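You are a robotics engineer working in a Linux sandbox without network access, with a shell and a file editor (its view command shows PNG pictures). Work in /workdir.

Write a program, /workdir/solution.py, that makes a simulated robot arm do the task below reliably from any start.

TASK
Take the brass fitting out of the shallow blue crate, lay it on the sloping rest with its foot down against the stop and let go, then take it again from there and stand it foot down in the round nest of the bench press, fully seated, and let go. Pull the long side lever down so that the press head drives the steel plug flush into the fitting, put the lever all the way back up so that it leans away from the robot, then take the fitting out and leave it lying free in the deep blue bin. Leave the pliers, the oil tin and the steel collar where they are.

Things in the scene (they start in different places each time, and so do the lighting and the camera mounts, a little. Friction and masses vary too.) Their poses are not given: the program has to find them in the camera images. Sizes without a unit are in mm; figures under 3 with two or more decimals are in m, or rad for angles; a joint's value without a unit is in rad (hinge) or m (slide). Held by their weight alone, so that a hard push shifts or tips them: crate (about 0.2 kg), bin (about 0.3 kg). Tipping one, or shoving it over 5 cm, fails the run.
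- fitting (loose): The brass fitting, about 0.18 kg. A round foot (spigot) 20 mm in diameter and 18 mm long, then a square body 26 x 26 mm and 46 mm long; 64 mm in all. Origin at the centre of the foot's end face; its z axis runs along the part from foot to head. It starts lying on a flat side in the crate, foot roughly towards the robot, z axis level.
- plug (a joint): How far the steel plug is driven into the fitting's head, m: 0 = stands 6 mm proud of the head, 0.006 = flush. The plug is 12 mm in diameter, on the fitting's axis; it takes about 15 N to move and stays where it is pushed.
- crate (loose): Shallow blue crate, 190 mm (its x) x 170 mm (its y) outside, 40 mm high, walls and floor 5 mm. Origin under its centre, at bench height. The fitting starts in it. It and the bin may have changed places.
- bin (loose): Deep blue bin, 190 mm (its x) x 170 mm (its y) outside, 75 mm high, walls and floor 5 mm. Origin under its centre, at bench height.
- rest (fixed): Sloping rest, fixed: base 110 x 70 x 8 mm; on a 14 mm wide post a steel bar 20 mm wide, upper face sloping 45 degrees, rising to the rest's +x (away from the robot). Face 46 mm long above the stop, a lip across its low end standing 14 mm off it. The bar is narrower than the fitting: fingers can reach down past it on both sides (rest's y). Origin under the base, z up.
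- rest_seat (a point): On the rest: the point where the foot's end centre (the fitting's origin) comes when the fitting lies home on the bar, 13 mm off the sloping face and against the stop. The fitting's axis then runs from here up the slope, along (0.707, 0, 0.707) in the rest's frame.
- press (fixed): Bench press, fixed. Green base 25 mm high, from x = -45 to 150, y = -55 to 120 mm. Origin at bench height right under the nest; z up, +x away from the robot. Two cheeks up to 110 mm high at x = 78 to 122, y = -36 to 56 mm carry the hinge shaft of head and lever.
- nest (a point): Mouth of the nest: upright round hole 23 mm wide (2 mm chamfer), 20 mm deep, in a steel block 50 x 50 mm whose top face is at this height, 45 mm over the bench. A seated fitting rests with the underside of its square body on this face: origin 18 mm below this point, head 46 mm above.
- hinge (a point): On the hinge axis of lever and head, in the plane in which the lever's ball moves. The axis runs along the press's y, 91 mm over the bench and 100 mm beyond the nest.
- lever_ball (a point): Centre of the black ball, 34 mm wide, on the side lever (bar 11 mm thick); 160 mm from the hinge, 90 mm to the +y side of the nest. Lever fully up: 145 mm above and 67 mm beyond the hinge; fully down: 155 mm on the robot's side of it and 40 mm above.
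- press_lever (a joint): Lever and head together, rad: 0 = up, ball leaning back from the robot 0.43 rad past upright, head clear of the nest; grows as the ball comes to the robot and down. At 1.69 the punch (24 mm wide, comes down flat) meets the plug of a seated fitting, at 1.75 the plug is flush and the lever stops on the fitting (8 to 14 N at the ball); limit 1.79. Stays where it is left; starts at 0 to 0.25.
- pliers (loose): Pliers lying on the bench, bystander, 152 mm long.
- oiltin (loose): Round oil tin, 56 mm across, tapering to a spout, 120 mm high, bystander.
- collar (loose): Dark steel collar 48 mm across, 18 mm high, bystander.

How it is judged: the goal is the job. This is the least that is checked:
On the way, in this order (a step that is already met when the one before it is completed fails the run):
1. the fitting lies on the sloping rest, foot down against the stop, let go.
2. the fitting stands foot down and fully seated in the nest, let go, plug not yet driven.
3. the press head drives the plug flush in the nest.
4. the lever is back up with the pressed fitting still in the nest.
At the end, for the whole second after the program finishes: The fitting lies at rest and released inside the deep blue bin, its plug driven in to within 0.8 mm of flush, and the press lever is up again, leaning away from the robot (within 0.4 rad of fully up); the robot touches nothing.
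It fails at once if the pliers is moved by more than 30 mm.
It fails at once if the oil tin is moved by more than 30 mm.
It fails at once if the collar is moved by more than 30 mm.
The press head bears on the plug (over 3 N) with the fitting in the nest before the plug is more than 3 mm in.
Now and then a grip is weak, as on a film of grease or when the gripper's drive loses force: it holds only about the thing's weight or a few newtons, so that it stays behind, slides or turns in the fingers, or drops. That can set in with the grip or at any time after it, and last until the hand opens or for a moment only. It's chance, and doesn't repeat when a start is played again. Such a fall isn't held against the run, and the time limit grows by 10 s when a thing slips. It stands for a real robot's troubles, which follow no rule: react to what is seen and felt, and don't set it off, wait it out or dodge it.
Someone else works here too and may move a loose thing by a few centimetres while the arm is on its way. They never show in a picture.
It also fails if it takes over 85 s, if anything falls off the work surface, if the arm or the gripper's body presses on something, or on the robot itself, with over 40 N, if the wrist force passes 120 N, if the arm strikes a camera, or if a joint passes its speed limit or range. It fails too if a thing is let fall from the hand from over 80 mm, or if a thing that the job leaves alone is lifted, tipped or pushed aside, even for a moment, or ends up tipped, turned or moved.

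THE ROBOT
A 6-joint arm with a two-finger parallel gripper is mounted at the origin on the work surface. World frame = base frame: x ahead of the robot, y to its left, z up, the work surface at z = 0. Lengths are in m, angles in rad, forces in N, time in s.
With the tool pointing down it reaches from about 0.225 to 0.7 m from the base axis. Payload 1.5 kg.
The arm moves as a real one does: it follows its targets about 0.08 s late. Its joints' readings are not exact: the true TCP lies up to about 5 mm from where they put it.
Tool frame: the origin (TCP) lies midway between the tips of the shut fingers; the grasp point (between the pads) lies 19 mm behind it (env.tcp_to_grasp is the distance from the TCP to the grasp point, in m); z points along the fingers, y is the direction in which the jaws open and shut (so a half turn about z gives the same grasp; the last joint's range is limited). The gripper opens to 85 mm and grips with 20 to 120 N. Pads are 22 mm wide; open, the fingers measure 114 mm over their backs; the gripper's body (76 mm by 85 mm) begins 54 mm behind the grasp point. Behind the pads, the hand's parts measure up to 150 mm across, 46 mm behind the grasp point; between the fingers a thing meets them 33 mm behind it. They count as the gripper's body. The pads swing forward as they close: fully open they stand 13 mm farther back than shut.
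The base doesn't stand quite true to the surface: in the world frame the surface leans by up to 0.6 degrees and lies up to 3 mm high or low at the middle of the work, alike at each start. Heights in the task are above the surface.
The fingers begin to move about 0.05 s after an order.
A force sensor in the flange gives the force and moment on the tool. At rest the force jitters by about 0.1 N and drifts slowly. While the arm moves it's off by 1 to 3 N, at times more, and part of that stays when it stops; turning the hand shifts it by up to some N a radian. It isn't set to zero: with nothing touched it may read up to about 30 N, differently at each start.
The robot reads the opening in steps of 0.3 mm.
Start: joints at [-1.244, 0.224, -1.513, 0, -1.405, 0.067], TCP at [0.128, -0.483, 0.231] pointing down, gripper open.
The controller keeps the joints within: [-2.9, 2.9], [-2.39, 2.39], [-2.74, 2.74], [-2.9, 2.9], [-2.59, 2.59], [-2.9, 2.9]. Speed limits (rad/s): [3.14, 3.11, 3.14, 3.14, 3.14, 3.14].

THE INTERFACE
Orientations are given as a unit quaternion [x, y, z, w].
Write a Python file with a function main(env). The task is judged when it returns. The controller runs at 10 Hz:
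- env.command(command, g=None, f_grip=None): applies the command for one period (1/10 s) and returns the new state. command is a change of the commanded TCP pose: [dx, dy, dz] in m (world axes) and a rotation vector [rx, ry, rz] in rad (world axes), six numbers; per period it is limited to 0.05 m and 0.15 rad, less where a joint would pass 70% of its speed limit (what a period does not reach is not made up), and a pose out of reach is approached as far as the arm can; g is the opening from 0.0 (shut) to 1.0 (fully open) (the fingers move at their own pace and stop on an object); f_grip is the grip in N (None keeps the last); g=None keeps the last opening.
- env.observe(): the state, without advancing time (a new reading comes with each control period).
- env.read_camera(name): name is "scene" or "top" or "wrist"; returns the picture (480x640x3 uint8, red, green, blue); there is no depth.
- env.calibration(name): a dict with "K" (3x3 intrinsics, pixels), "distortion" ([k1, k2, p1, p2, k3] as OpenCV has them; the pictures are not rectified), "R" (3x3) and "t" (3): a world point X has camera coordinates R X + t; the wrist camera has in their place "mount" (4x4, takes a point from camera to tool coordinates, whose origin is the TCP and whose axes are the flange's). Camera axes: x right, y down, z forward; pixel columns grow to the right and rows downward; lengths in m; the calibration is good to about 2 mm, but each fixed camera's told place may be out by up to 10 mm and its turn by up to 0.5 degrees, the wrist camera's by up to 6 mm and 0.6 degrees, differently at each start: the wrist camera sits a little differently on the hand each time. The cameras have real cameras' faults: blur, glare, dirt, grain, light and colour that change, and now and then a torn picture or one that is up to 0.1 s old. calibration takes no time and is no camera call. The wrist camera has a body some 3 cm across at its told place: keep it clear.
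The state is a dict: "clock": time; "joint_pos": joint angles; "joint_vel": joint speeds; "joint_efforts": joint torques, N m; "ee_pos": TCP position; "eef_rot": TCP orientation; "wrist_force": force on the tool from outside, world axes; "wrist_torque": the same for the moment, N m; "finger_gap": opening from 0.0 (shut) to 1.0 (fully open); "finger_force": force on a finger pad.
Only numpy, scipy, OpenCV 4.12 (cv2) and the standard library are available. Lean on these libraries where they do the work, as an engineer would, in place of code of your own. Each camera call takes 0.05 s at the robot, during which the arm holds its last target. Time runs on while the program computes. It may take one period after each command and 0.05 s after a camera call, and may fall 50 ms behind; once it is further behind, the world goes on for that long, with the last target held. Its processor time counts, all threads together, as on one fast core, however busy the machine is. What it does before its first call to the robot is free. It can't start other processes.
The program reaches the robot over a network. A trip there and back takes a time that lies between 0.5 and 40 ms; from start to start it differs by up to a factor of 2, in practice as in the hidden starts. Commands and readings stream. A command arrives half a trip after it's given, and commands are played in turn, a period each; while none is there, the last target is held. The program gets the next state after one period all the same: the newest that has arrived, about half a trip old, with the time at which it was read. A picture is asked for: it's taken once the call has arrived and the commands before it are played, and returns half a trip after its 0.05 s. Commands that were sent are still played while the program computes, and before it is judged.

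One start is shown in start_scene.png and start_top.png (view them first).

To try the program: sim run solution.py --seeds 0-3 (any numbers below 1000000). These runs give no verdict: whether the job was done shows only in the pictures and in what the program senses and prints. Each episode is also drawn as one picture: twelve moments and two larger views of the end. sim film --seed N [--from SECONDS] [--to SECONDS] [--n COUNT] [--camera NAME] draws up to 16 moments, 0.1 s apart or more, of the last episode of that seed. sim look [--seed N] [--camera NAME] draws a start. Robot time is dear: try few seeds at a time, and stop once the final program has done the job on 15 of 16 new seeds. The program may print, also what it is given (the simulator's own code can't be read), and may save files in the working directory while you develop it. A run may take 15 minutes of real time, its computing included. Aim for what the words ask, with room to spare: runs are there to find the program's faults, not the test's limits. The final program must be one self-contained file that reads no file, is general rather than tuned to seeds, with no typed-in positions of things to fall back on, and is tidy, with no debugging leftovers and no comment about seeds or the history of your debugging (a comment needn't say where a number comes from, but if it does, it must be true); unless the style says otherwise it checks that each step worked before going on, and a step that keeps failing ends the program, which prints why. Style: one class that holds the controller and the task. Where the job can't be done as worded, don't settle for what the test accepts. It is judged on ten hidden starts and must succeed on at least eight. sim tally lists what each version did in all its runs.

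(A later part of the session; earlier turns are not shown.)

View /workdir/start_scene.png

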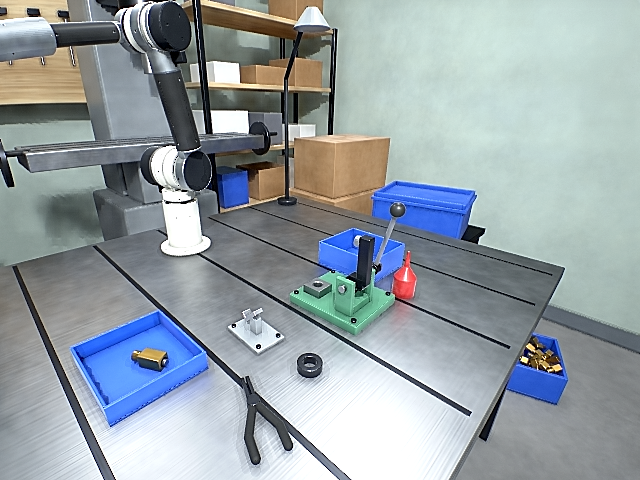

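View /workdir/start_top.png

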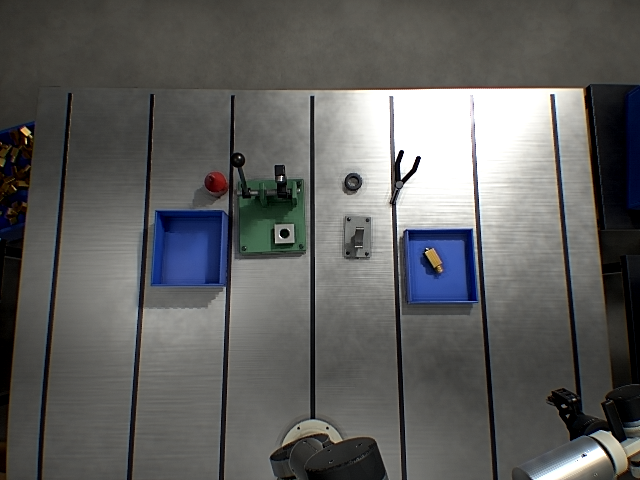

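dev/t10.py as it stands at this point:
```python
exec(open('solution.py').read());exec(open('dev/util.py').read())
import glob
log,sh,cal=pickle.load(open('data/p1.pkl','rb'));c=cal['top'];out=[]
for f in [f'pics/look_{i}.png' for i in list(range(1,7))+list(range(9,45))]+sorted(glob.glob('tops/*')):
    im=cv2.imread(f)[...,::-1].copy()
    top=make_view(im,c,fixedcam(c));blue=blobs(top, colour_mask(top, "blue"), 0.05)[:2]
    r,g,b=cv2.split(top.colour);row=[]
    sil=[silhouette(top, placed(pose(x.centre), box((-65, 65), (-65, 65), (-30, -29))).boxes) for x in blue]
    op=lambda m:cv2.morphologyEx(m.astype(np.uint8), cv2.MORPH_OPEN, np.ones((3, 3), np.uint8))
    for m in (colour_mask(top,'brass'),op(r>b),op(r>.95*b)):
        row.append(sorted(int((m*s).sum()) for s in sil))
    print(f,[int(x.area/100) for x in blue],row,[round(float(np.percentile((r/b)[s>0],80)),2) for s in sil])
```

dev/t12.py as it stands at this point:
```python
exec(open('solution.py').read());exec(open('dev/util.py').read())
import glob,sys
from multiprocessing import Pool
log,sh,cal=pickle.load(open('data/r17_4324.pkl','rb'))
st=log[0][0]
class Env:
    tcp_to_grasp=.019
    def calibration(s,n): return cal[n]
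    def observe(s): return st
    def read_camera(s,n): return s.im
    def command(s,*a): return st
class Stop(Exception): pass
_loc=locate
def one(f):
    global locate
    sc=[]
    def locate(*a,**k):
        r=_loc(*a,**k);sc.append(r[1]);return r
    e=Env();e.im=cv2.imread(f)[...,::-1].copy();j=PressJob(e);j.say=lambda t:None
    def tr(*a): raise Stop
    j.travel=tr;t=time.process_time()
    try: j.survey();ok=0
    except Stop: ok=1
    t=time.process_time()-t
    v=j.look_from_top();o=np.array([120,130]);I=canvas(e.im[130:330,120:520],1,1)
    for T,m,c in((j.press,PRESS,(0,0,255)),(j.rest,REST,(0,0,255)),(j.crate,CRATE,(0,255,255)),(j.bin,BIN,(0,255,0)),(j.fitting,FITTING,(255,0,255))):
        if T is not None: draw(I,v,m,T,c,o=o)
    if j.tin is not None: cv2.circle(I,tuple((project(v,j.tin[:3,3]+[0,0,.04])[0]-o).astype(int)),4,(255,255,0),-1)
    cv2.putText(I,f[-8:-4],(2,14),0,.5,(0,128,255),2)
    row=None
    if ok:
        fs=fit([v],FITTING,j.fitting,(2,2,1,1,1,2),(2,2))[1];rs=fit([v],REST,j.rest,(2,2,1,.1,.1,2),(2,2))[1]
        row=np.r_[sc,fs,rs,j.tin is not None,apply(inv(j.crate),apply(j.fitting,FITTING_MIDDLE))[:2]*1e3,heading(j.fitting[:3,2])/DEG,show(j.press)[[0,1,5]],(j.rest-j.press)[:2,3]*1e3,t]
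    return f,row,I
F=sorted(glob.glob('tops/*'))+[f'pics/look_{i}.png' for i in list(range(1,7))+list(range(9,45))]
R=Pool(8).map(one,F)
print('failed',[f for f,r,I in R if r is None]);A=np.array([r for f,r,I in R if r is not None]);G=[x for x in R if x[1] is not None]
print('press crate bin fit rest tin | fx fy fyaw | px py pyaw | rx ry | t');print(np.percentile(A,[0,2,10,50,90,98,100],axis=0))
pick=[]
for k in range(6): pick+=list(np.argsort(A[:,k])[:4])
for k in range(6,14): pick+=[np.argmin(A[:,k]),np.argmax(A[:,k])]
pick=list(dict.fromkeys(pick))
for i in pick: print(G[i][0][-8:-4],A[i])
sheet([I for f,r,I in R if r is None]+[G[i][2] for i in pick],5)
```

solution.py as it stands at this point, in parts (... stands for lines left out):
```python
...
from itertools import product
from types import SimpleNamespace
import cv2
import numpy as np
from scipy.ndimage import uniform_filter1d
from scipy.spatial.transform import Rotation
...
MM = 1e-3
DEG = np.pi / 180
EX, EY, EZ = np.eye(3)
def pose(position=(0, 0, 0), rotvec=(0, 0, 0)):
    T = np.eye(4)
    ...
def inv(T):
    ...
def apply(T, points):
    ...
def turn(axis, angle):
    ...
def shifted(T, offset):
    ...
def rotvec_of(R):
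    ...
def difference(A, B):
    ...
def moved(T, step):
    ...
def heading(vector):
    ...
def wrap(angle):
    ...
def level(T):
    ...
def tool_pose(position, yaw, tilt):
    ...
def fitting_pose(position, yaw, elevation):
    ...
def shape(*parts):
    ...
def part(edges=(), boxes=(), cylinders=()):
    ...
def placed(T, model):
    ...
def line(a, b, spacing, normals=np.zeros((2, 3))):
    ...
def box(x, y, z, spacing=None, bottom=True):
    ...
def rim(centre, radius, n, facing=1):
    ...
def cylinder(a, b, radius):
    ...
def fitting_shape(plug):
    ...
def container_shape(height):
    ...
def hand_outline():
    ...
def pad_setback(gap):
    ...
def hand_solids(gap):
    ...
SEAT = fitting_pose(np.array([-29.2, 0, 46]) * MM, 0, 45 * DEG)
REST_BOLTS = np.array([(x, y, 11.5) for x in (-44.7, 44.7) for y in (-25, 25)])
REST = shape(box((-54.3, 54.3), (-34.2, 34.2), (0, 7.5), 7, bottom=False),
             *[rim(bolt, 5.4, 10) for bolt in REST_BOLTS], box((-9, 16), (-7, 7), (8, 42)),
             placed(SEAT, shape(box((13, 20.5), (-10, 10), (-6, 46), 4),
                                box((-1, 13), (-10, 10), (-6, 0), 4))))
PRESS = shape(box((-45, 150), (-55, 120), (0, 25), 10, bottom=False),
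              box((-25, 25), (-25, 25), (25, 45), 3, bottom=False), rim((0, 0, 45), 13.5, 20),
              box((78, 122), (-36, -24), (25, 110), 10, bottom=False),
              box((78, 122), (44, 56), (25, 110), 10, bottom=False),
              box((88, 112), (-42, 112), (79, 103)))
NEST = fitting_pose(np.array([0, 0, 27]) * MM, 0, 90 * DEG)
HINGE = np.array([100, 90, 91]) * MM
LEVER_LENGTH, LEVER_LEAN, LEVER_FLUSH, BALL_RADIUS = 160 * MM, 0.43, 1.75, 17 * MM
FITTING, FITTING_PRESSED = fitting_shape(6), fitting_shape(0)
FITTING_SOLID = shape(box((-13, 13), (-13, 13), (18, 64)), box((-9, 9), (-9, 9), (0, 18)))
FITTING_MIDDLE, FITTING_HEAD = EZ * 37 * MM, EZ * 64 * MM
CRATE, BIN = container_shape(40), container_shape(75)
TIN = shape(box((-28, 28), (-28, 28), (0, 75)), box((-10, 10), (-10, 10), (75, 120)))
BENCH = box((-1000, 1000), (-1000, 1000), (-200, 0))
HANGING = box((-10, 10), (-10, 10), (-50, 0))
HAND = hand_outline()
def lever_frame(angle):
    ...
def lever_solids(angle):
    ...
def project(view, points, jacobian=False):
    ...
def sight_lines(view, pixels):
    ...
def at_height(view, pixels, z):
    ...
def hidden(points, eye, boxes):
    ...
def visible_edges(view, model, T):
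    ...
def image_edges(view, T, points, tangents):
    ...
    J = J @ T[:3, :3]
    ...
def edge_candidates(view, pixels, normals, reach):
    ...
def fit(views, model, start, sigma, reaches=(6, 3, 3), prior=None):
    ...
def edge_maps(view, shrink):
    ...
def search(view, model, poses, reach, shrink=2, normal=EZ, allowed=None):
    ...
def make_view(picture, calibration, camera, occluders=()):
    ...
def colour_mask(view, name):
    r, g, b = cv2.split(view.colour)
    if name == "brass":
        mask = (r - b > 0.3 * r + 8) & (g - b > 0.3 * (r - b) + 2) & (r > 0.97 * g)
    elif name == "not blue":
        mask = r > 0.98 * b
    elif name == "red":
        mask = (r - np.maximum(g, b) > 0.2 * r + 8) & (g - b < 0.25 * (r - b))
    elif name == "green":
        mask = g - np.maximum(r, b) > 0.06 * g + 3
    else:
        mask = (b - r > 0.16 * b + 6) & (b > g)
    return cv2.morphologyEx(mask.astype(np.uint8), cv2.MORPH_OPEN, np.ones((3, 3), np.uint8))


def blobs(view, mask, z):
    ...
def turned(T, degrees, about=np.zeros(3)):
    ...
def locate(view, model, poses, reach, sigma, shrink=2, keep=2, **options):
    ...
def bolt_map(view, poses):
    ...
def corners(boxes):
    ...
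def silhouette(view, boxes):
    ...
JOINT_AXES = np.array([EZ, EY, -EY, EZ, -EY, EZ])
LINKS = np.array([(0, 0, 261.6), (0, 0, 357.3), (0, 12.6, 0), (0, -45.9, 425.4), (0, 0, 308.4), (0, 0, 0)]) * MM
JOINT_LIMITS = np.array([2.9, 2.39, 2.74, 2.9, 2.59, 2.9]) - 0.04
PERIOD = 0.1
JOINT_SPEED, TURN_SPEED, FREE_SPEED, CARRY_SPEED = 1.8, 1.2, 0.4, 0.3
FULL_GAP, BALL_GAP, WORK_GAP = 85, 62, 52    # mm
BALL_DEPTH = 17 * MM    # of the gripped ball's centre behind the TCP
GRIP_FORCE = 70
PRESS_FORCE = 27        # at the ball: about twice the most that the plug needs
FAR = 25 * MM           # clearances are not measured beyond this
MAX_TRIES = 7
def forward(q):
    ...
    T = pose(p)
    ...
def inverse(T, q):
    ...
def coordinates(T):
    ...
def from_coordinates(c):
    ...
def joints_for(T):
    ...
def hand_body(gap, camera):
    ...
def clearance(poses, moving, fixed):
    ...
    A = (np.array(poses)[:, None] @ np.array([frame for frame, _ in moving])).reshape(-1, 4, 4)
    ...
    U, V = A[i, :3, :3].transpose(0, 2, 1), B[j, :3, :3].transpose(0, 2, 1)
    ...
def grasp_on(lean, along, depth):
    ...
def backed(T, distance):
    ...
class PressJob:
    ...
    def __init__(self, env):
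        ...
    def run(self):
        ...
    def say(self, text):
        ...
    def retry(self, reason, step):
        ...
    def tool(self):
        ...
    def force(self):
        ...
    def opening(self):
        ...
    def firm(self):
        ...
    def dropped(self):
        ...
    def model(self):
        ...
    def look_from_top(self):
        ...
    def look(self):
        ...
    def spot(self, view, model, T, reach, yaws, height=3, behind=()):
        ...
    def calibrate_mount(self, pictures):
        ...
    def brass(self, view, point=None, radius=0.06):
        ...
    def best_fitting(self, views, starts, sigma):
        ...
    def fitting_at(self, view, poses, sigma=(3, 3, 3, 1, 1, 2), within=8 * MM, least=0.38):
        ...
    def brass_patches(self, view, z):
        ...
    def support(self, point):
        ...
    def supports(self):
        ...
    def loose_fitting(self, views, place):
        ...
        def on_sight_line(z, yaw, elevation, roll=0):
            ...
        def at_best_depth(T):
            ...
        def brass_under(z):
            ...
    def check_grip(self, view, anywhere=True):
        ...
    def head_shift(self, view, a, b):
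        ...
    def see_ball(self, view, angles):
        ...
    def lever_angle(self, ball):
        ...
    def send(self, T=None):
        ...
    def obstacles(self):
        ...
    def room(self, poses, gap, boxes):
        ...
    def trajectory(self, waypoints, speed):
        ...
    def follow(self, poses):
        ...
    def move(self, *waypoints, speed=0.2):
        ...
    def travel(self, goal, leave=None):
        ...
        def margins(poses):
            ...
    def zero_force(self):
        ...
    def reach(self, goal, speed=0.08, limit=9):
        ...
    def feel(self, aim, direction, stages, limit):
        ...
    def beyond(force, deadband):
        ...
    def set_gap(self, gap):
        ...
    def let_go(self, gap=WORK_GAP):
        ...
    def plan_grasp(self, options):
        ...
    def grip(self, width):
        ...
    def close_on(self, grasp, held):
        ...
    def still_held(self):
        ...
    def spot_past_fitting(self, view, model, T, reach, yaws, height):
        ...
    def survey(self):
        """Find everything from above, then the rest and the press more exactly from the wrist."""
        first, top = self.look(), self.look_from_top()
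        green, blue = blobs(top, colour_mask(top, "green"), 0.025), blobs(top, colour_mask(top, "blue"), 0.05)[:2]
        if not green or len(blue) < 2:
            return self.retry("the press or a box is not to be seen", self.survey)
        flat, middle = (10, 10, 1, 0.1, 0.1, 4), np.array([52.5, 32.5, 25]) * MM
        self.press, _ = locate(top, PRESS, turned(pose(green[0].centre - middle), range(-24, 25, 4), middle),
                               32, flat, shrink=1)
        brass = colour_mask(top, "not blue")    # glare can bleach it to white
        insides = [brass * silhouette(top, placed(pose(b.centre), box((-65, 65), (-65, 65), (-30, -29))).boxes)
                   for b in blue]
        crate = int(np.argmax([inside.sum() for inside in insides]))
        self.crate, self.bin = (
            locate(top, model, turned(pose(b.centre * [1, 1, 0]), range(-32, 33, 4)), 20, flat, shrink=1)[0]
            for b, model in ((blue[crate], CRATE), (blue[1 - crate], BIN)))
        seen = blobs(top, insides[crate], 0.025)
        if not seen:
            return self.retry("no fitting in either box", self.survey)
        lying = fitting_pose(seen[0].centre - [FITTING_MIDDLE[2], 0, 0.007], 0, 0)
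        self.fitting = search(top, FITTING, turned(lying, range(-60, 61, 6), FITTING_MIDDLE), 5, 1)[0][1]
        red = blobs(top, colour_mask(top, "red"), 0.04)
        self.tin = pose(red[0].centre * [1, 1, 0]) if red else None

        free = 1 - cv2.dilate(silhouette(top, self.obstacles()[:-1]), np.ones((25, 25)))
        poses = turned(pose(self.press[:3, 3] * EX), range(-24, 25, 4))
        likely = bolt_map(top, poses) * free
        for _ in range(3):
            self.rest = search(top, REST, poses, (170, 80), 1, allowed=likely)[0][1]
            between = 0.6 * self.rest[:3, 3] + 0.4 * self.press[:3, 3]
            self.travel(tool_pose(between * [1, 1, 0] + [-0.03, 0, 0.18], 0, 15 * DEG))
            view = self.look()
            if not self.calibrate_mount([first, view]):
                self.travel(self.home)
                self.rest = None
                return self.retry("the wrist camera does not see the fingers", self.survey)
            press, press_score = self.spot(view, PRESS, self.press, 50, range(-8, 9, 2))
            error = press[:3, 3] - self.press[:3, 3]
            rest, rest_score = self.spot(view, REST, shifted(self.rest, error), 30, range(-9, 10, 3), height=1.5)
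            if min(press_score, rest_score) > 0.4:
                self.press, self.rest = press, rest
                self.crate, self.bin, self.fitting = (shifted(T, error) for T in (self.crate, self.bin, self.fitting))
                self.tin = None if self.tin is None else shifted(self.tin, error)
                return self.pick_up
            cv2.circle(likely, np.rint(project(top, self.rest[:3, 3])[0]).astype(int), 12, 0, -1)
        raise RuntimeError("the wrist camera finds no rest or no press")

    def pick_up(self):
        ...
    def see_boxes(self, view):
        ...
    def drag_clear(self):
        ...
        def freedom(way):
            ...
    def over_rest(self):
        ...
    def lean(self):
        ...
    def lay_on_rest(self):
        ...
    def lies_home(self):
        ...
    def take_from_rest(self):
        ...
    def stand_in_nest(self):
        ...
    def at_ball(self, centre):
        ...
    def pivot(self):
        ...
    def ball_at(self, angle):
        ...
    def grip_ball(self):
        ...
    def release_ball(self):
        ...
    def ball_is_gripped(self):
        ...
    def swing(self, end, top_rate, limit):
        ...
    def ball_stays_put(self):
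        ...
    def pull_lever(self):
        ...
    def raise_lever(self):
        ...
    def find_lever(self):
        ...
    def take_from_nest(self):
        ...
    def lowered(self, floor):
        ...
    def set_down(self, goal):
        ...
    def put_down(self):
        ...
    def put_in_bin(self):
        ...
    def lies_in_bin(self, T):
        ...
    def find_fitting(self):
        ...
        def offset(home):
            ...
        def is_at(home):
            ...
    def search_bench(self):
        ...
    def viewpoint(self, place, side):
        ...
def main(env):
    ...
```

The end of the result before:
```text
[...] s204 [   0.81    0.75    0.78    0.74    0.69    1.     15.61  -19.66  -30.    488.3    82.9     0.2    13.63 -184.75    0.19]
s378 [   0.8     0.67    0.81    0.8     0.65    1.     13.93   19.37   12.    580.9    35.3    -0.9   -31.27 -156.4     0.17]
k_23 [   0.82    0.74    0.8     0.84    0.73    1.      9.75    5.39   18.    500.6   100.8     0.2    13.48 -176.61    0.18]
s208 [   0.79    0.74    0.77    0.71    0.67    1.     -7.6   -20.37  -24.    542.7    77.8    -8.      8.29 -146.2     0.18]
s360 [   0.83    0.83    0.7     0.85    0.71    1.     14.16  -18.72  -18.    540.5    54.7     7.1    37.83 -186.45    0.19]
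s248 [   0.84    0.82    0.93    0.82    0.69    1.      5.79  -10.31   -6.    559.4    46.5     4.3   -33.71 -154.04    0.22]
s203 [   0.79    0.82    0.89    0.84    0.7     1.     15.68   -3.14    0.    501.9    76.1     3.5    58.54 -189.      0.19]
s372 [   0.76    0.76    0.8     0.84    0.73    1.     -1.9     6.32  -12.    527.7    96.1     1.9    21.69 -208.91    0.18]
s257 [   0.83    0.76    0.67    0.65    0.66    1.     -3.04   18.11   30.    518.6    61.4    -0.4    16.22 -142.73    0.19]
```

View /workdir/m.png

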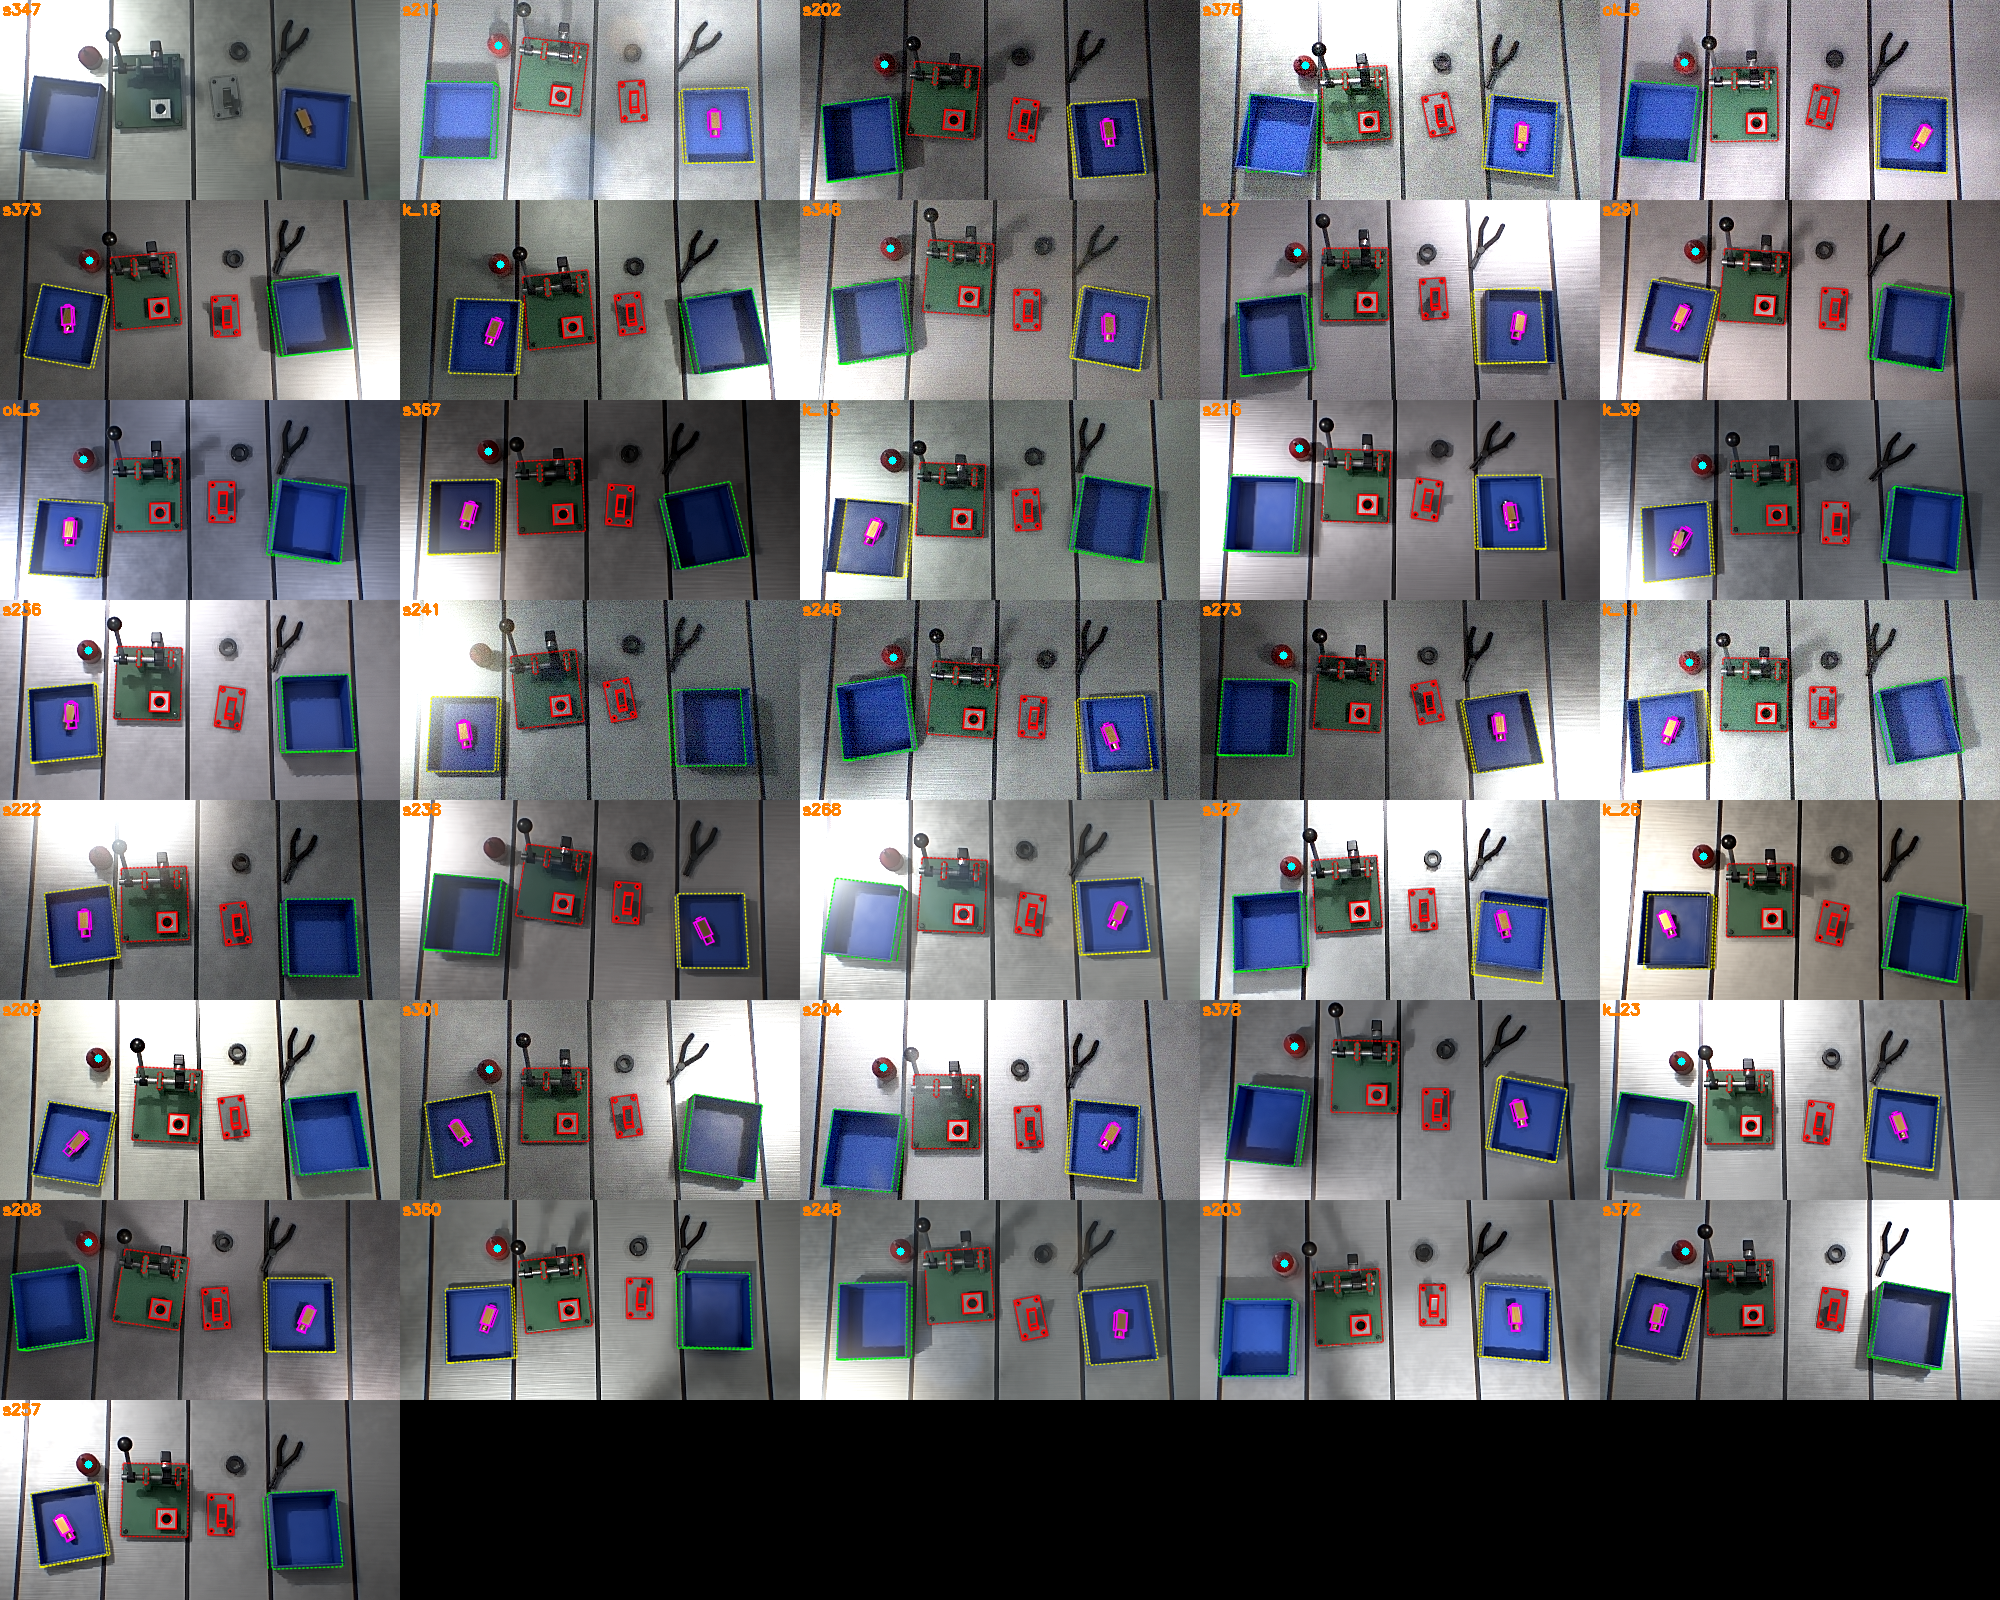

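```bash
cd /workdir && cat > dev/t13.py <<'EOF'
exec(open('solution.py').read());exec(open('dev/util.py').read())
import glob
log,sh,cal=pickle.load(open('data/p1.pkl','rb'));c=cal['top']
op=lambda m:cv2.morphologyEx(m.astype(np.uint8), cv2.MORPH_OPEN, np.ones((3, 3), np.uint8))
F=sorted(glob.glob('tops/*'));rows=[]
for f in F:
    top=make_view(cv2.imread(f)[...,::-1].copy(),c,fixedcam(c));r,g,b=cv2.split(top.colour);row=[]
    if '347' in f: print(top.colour[235,255],top.colour[186,210],top.colour[300,300])
    for m,lo,hi in ((g-np.maximum(r,b)>.06*g+3,(.47,0),(.7,.18)),((g-r>.1*g+3)&(g>b),(.47,0),(.7,.18)),((g-r>.08*g+2)&(g>.97*b),(.47,0),(.7,.18)),
        ((r-np.maximum(g,b)>.2*r+8)&(g-b<.25*(r-b)),(.6,.2),(.8,.35)),((r-g>.1*r+6)&(g-b<.35*(r-b)),(.6,.2),(.8,.35)),((r-g>.07*r+5)&(g-b<.4*(r-b)),(.6,.2),(.8,.35))):
        B=blobs(top,op(m),.03);good=[x.area for x in B if (x.centre[:2]>lo).all() and (x.centre[:2]<hi).all()];bad=[x.area for x in B if x.area not in good]
        row+=[max(good+[0]),max(bad+[0]),max(good+[0])>max(bad+[0])]
    rows.append(row)
A=np.array(rows);print(np.percentile(A,[0,1,3,50,97,100],axis=0).astype(int));print((1-A[:,2::3]).sum(0))
EOF
python3 dev/t13.py
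```

```text
[79.94 99.   97.55] [120.42 105.41 114.43] [145.38 145.08 144.7 ]
[[    0     0     0  6772     0     1 12239     0     1     0     0     0     0     0     0     0     0     0]
 [ 1169     0     0 15101     0     1 21718     0     1     0     0     0     0     0     0     0     0     0]
 [ 4409     0     1 20603     0     1 25104     0     1     0     0     0   384     0     1  1643     0     1]
 [27432     0     1 29994     0     1 31587     0     1  2523     0     1  3210     0     1  3421   219     1]
 [29986   127     1 32014   292     1 33530  1110     1  3025   276     1  3685  2156     1  3981  2730     1]
 [31259  7892     1 32728  1411     1 34152  6475     1  3215  1263     1  3827  3000     1  4258  3809     1]]
[ 2.  0.  0. 13.  5.  5.]
```

```bash
cd /workdir && python3 - <<'EOF'
s=open('solution.py').read()
def sub(a,b):
    global s
    assert s.count(a)==1,(s.count(a),a)
    s=s.replace(a,b)
sub("mask = (r - np.maximum(g, b) > 0.2 * r + 8) & (g - b < 0.25 * (r - b))","mask = (r - g > 0.1 * r + 6) & (g - b < 0.35 * (r - b))")
sub("mask = g - np.maximum(r, b) > 0.06 * g + 3","mask = (g - r > 0.1 * g + 3) & (g > 0.98 * b)")
sub('''        red = blobs(top, colour_mask(top, "red"), 0.04)
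        self.tin = pose(red[0].centre * [1, 1, 0]) if red else None
''','''        outside = 1 - silhouette(top, placed(self.crate, CRATE).boxes + placed(self.press, PRESS).boxes)
        red = [b for b in blobs(top, colour_mask(top, "red") * outside, 0.04) if b.area > 600 and max(b.size) < 0.09]
        self.tin = pose(red[0].centre * [1, 1, 0]) if red else None
''')
open('solution.py','w').write(s)
EOF
sed -i 's/,t\]$/,t,*(j.tin[:2,3]*1e3 if j.tin is not None else (700,280))]/' dev/t12.py; sed -i 's/for k in range(6,14)/for k in (*range(6,14),15,16)/' dev/t12.py
for s in $(seq 380 459); do p=$(sim look --seed $s --camera top | awk '{print $2}'); mv $p tops/s$s.png; done; python3 dev/t12.py | head -12
```

View /workdir/m.png

```text
failed []
press crate bin fit rest tin | fx fy fyaw | px py pyaw | rx ry | t
[[   0.66    0.55    0.56    0.48    0.43    0.     -8.94  -36.29  -42.    488.3    25.8    -8.    -33.83 -208.87    0.15  391.77  220.41]
 [   0.71    0.59    0.6     0.64    0.51    0.     -7.5   -25.16  -30.    493.51   34.5    -6.5   -28.15 -195.31    0.16  649.02  227.48]
 [   0.76    0.65    0.63    0.69    0.63    1.     -2.1   -17.65  -24.    502.06   44.94   -4.7   -15.3  -187.09    0.16  659.38  236.24]
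 [   0.81    0.74    0.72    0.75    0.71    1.      8.42    1.18    0.    531.6    63.2    -0.1    13.63 -170.87    0.17  679.72  258.71]
 [   0.85    0.81    0.81    0.82    0.77    1.     19.09   18.38   24.    559.1    86.88    4.48   37.72 -154.99    0.19  700.    279.14]
 [   0.87    0.84    0.88    0.85    0.8     1.     24.12   28.59   30.    573.03   96.77    6.4    55.53 -145.98    0.21  708.68  285.52]
 [   0.89    0.87    0.93    0.87    0.83    1.     46.58   38.6    36.    581.    100.7     7.1    58.54 -141.99    0.22  718.28  373.74]]
s439 [   0.66    0.71    0.76    0.73    0.47    1.      4.21   -4.9    24.    525.8    59.4    -4.      3.25 -169.53    0.18  668.81  249.28]
s405 [   0.68    0.57    0.64    0.69    0.52    1.     -8.13   30.18   24.    522.1    31.2    -6.4    29.75 -172.73    0.17  704.75  245.73]
s211 [   0.7     0.68    0.7     0.78    0.5     1.      9.45    2.11    0.    578.3    76.9    -6.1    -7.43 -190.32    0.15  712.32  242.84]
```

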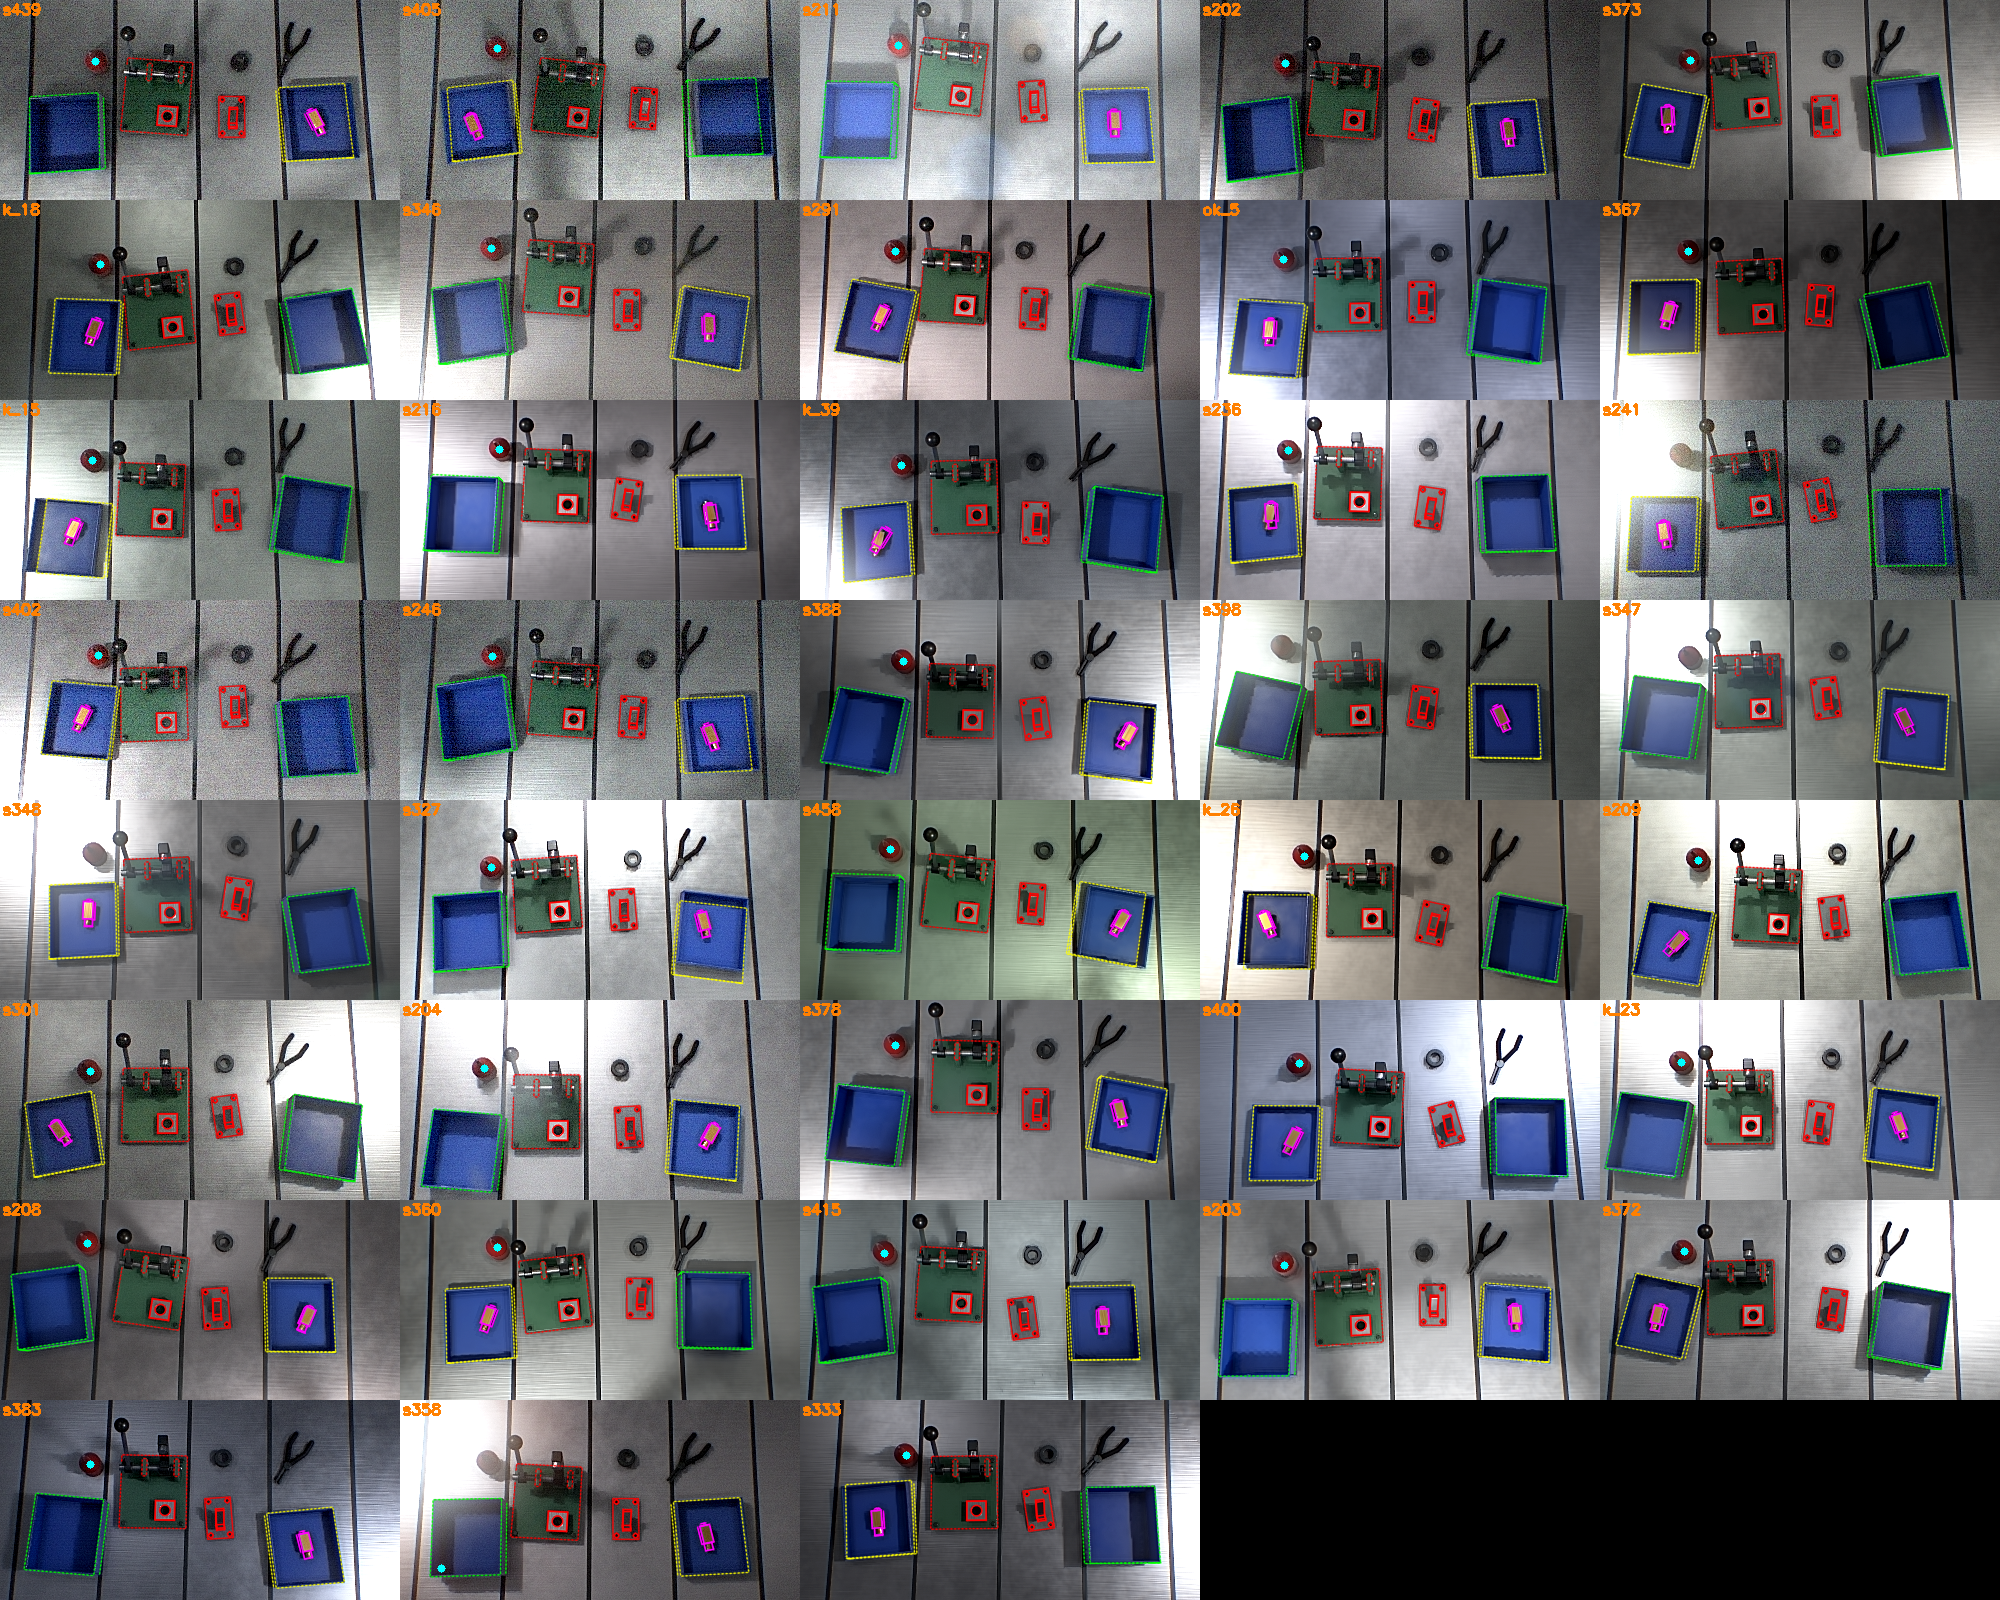

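```bash
cd /workdir && python3 - <<'EOF'
s=open('solution.py').read()
def sub(a,b):
    global s
    assert s.count(a)==1,(s.count(a),a)
    s=s.replace(a,b)
sub('''        outside = 1 - silhouette(top, placed(self.crate, CRATE).boxes + placed(self.press, PRESS).boxes)
''','''        outside = 1 - silhouette(top, self.obstacles()[:-1])
''')
sub('''                self.rest = None
''','''                self.rest = self.tin = None
''')
open('solution.py','w').write(s)
EOF
python3 dev/t12.py | head -9
mkdir -p wr; for s in $(seq 200 319); do p=$(sim look --seed $s --camera wrist | awk '{print $2}'); mv $p wr/s$s.png; done
cat > dev/t14.py <<'EOF'
exec(open('solution.py').read());exec(open('dev/util.py').read())
import glob
from multiprocessing import Pool
log,sh,cal=pickle.load(open('data/r17_4324.pkl','rb'));told=np.array(cal['wrist']['mount'])
def one(f):
    im=cv2.imread(f)[...,::-1].copy();v=make_view(im,cal['wrist'],told)
    depths=[pose(told[:3,2]*d*MM) for d in(-6,-3,0,3,6)]
    T,s=fit([v],HAND,search(v,HAND,depths,30,normal=told[:3,2])[0][1],(5,5,5,.4,.4,.4),prior=np.eye(4))
    I=canvas(im,1,.7);draw(I,v,HAND,T,(0,255,255));cv2.putText(I,f'{f[-8:-4]} {s:.2f} g{v.grain:.2f}',(2,24),0,.9,(0,0,255),2)
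    return np.r_[s,v.grain,im.mean(),show(T)],cv2.resize(I,None,fx=.75,fy=.75,interpolation=cv2.INTER_AREA)
F=sorted(glob.glob('wr/*'));R=Pool(8).map(one,F);A=np.array([r for r,_ in R])
print(np.percentile(A,[0,2,10,50,90,98,100],axis=0))
pick=list(dict.fromkeys(list(np.argsort(A[:,0])[:8])+list(np.argsort(-A[:,1])[:3])+[np.argmin(A[:,2]),np.argmax(A[:,2])]+[f(A[:,k]) for k in(3,4,5) for f in(np.argmin,np.argmax)]))[:16]
for i in pick: print(F[i],A[i])
sheet([R[i][1] for i in pick],4)
EOF
python3 dev/t14.py
```

View /workdir/m.png

```text
failed []
press crate bin fit rest tin | fx fy fyaw | px py pyaw | rx ry | t
[[   0.66    0.55    0.56    0.48    0.43    0.     -8.94  -36.29  -42.    488.3    25.8    -8.    -33.83 -208.87    0.14  642.41  220.41]
 [   0.71    0.59    0.6     0.64    0.51    0.     -7.5   -25.16  -30.    493.51   34.5    -6.5   -28.15 -195.31    0.15  649.56  227.48]
 [   0.76    0.65    0.63    0.69    0.63    1.     -2.1   -17.65  -24.    502.06   44.94   -4.7   -15.3  -187.09    0.16  659.68  236.39]
 [   0.81    0.74    0.72    0.75    0.71    1.      8.42    1.18    0.    531.6    63.2    -0.1    13.63 -170.87    0.17  679.75  258.71]
 [   0.85    0.81    0.81    0.82    0.77    1.     19.09   18.38   24.    559.1    86.88    4.48   37.72 -154.99    0.18  700.    279.14]
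 [   0.87    0.84    0.88    0.85    0.8     1.     24.12   28.59   30.    573.03   96.77    6.4    55.53 -145.98    0.21  708.68  285.52]
 [   0.89    0.87    0.93    0.87    0.83    1.     46.58   38.6    36.    581.    100.7     7.1    58.54 -141.99    0.23  718.28  289.79]]
[[  0.7    0.15  53.41  -7.8   -5.8   -2.5   -0.5   -0.2   -0.3 ]
 [  0.73   0.16  57.06  -7.05  -4.96  -0.9   -0.4   -0.1   -0.3 ]
 [  0.8    0.17  69.5   -5.7   -3.71  -0.02  -0.3    0.    -0.2 ]
 [  0.89   0.2   91.8   -2.25   0.     3.1    0.     0.2    0.1 ]
 [  0.93   0.25 116.08   1.91   2.9    6.12   0.2    0.4    0.3 ]
 [  0.95   0.34 133.66   3.2    3.96   7.89   0.4    0.4    0.4 ]
 [  0.95   0.38 154.24   3.5    5.9    8.7    0.4    0.4    0.4 ]]
wr/s239.png [ 0.7   0.23 72.03 -5.8  -0.9   0.1   0.    0.3  -0.2 ]
wr/s299.png [ 0.72  0.29 87.78  0.4  -0.2   2.    0.2   0.4   0.2 ]
wr/s276.png [ 0.73  0.21 85.54  1.9  -3.3   0.7   0.1   0.3   0.1 ]
wr/s232.png [  0.74   0.21 104.87  -2.3    4.1    0.8   -0.3    0.4    0.1 ]
wr/s307.png [ 0.74  0.22 98.12  0.6   5.9   3.9  -0.3   0.4  -0.2 ]
wr/s210.png [ 0.77  0.21 89.36 -6.2   3.2   3.7   0.2   0.2  -0.2 ]
wr/s249.png [ 0.79  0.26 71.14 -7.2  -2.9   5.9   0.1   0.1  -0.  ]
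wr/s290.png [ 0.79  0.19 98.1  -1.5   2.4   0.4   0.2   0.4  -0.  ]
wr/s227.png [ 0.89  0.38 72.84 -4.    2.1   3.6  -0.1   0.1  -0.3 ]
wr/s274.png [ 0.83  0.37 91.96 -3.8   1.1   5.    0.4   0.1   0.  ]
wr/s224.png [ 0.89  0.36 92.64 -6.1   3.7   4.2  -0.    0.3  -0.3 ]
wr/s250.png [ 0.87  0.18 53.41 -1.2   0.7   0.6  -0.3   0.2  -0.2 ]
wr/s214.png [  0.81   0.18 154.24  -0.1    0.9    4.5   -0.2    0.     0.2 ]
wr/s212.png [ 0.93  0.17 70.42 -7.8  -3.6   1.2   0.   -0.1  -0.1 ]
wr/s267.png [ 0.87  0.18 87.92  3.5  -2.5   4.    0.4   0.1   0.1 ]
wr/s297.png [  0.83   0.24 124.75  -1.5   -5.8    2.5   -0.2    0.3    0.3 ]
```

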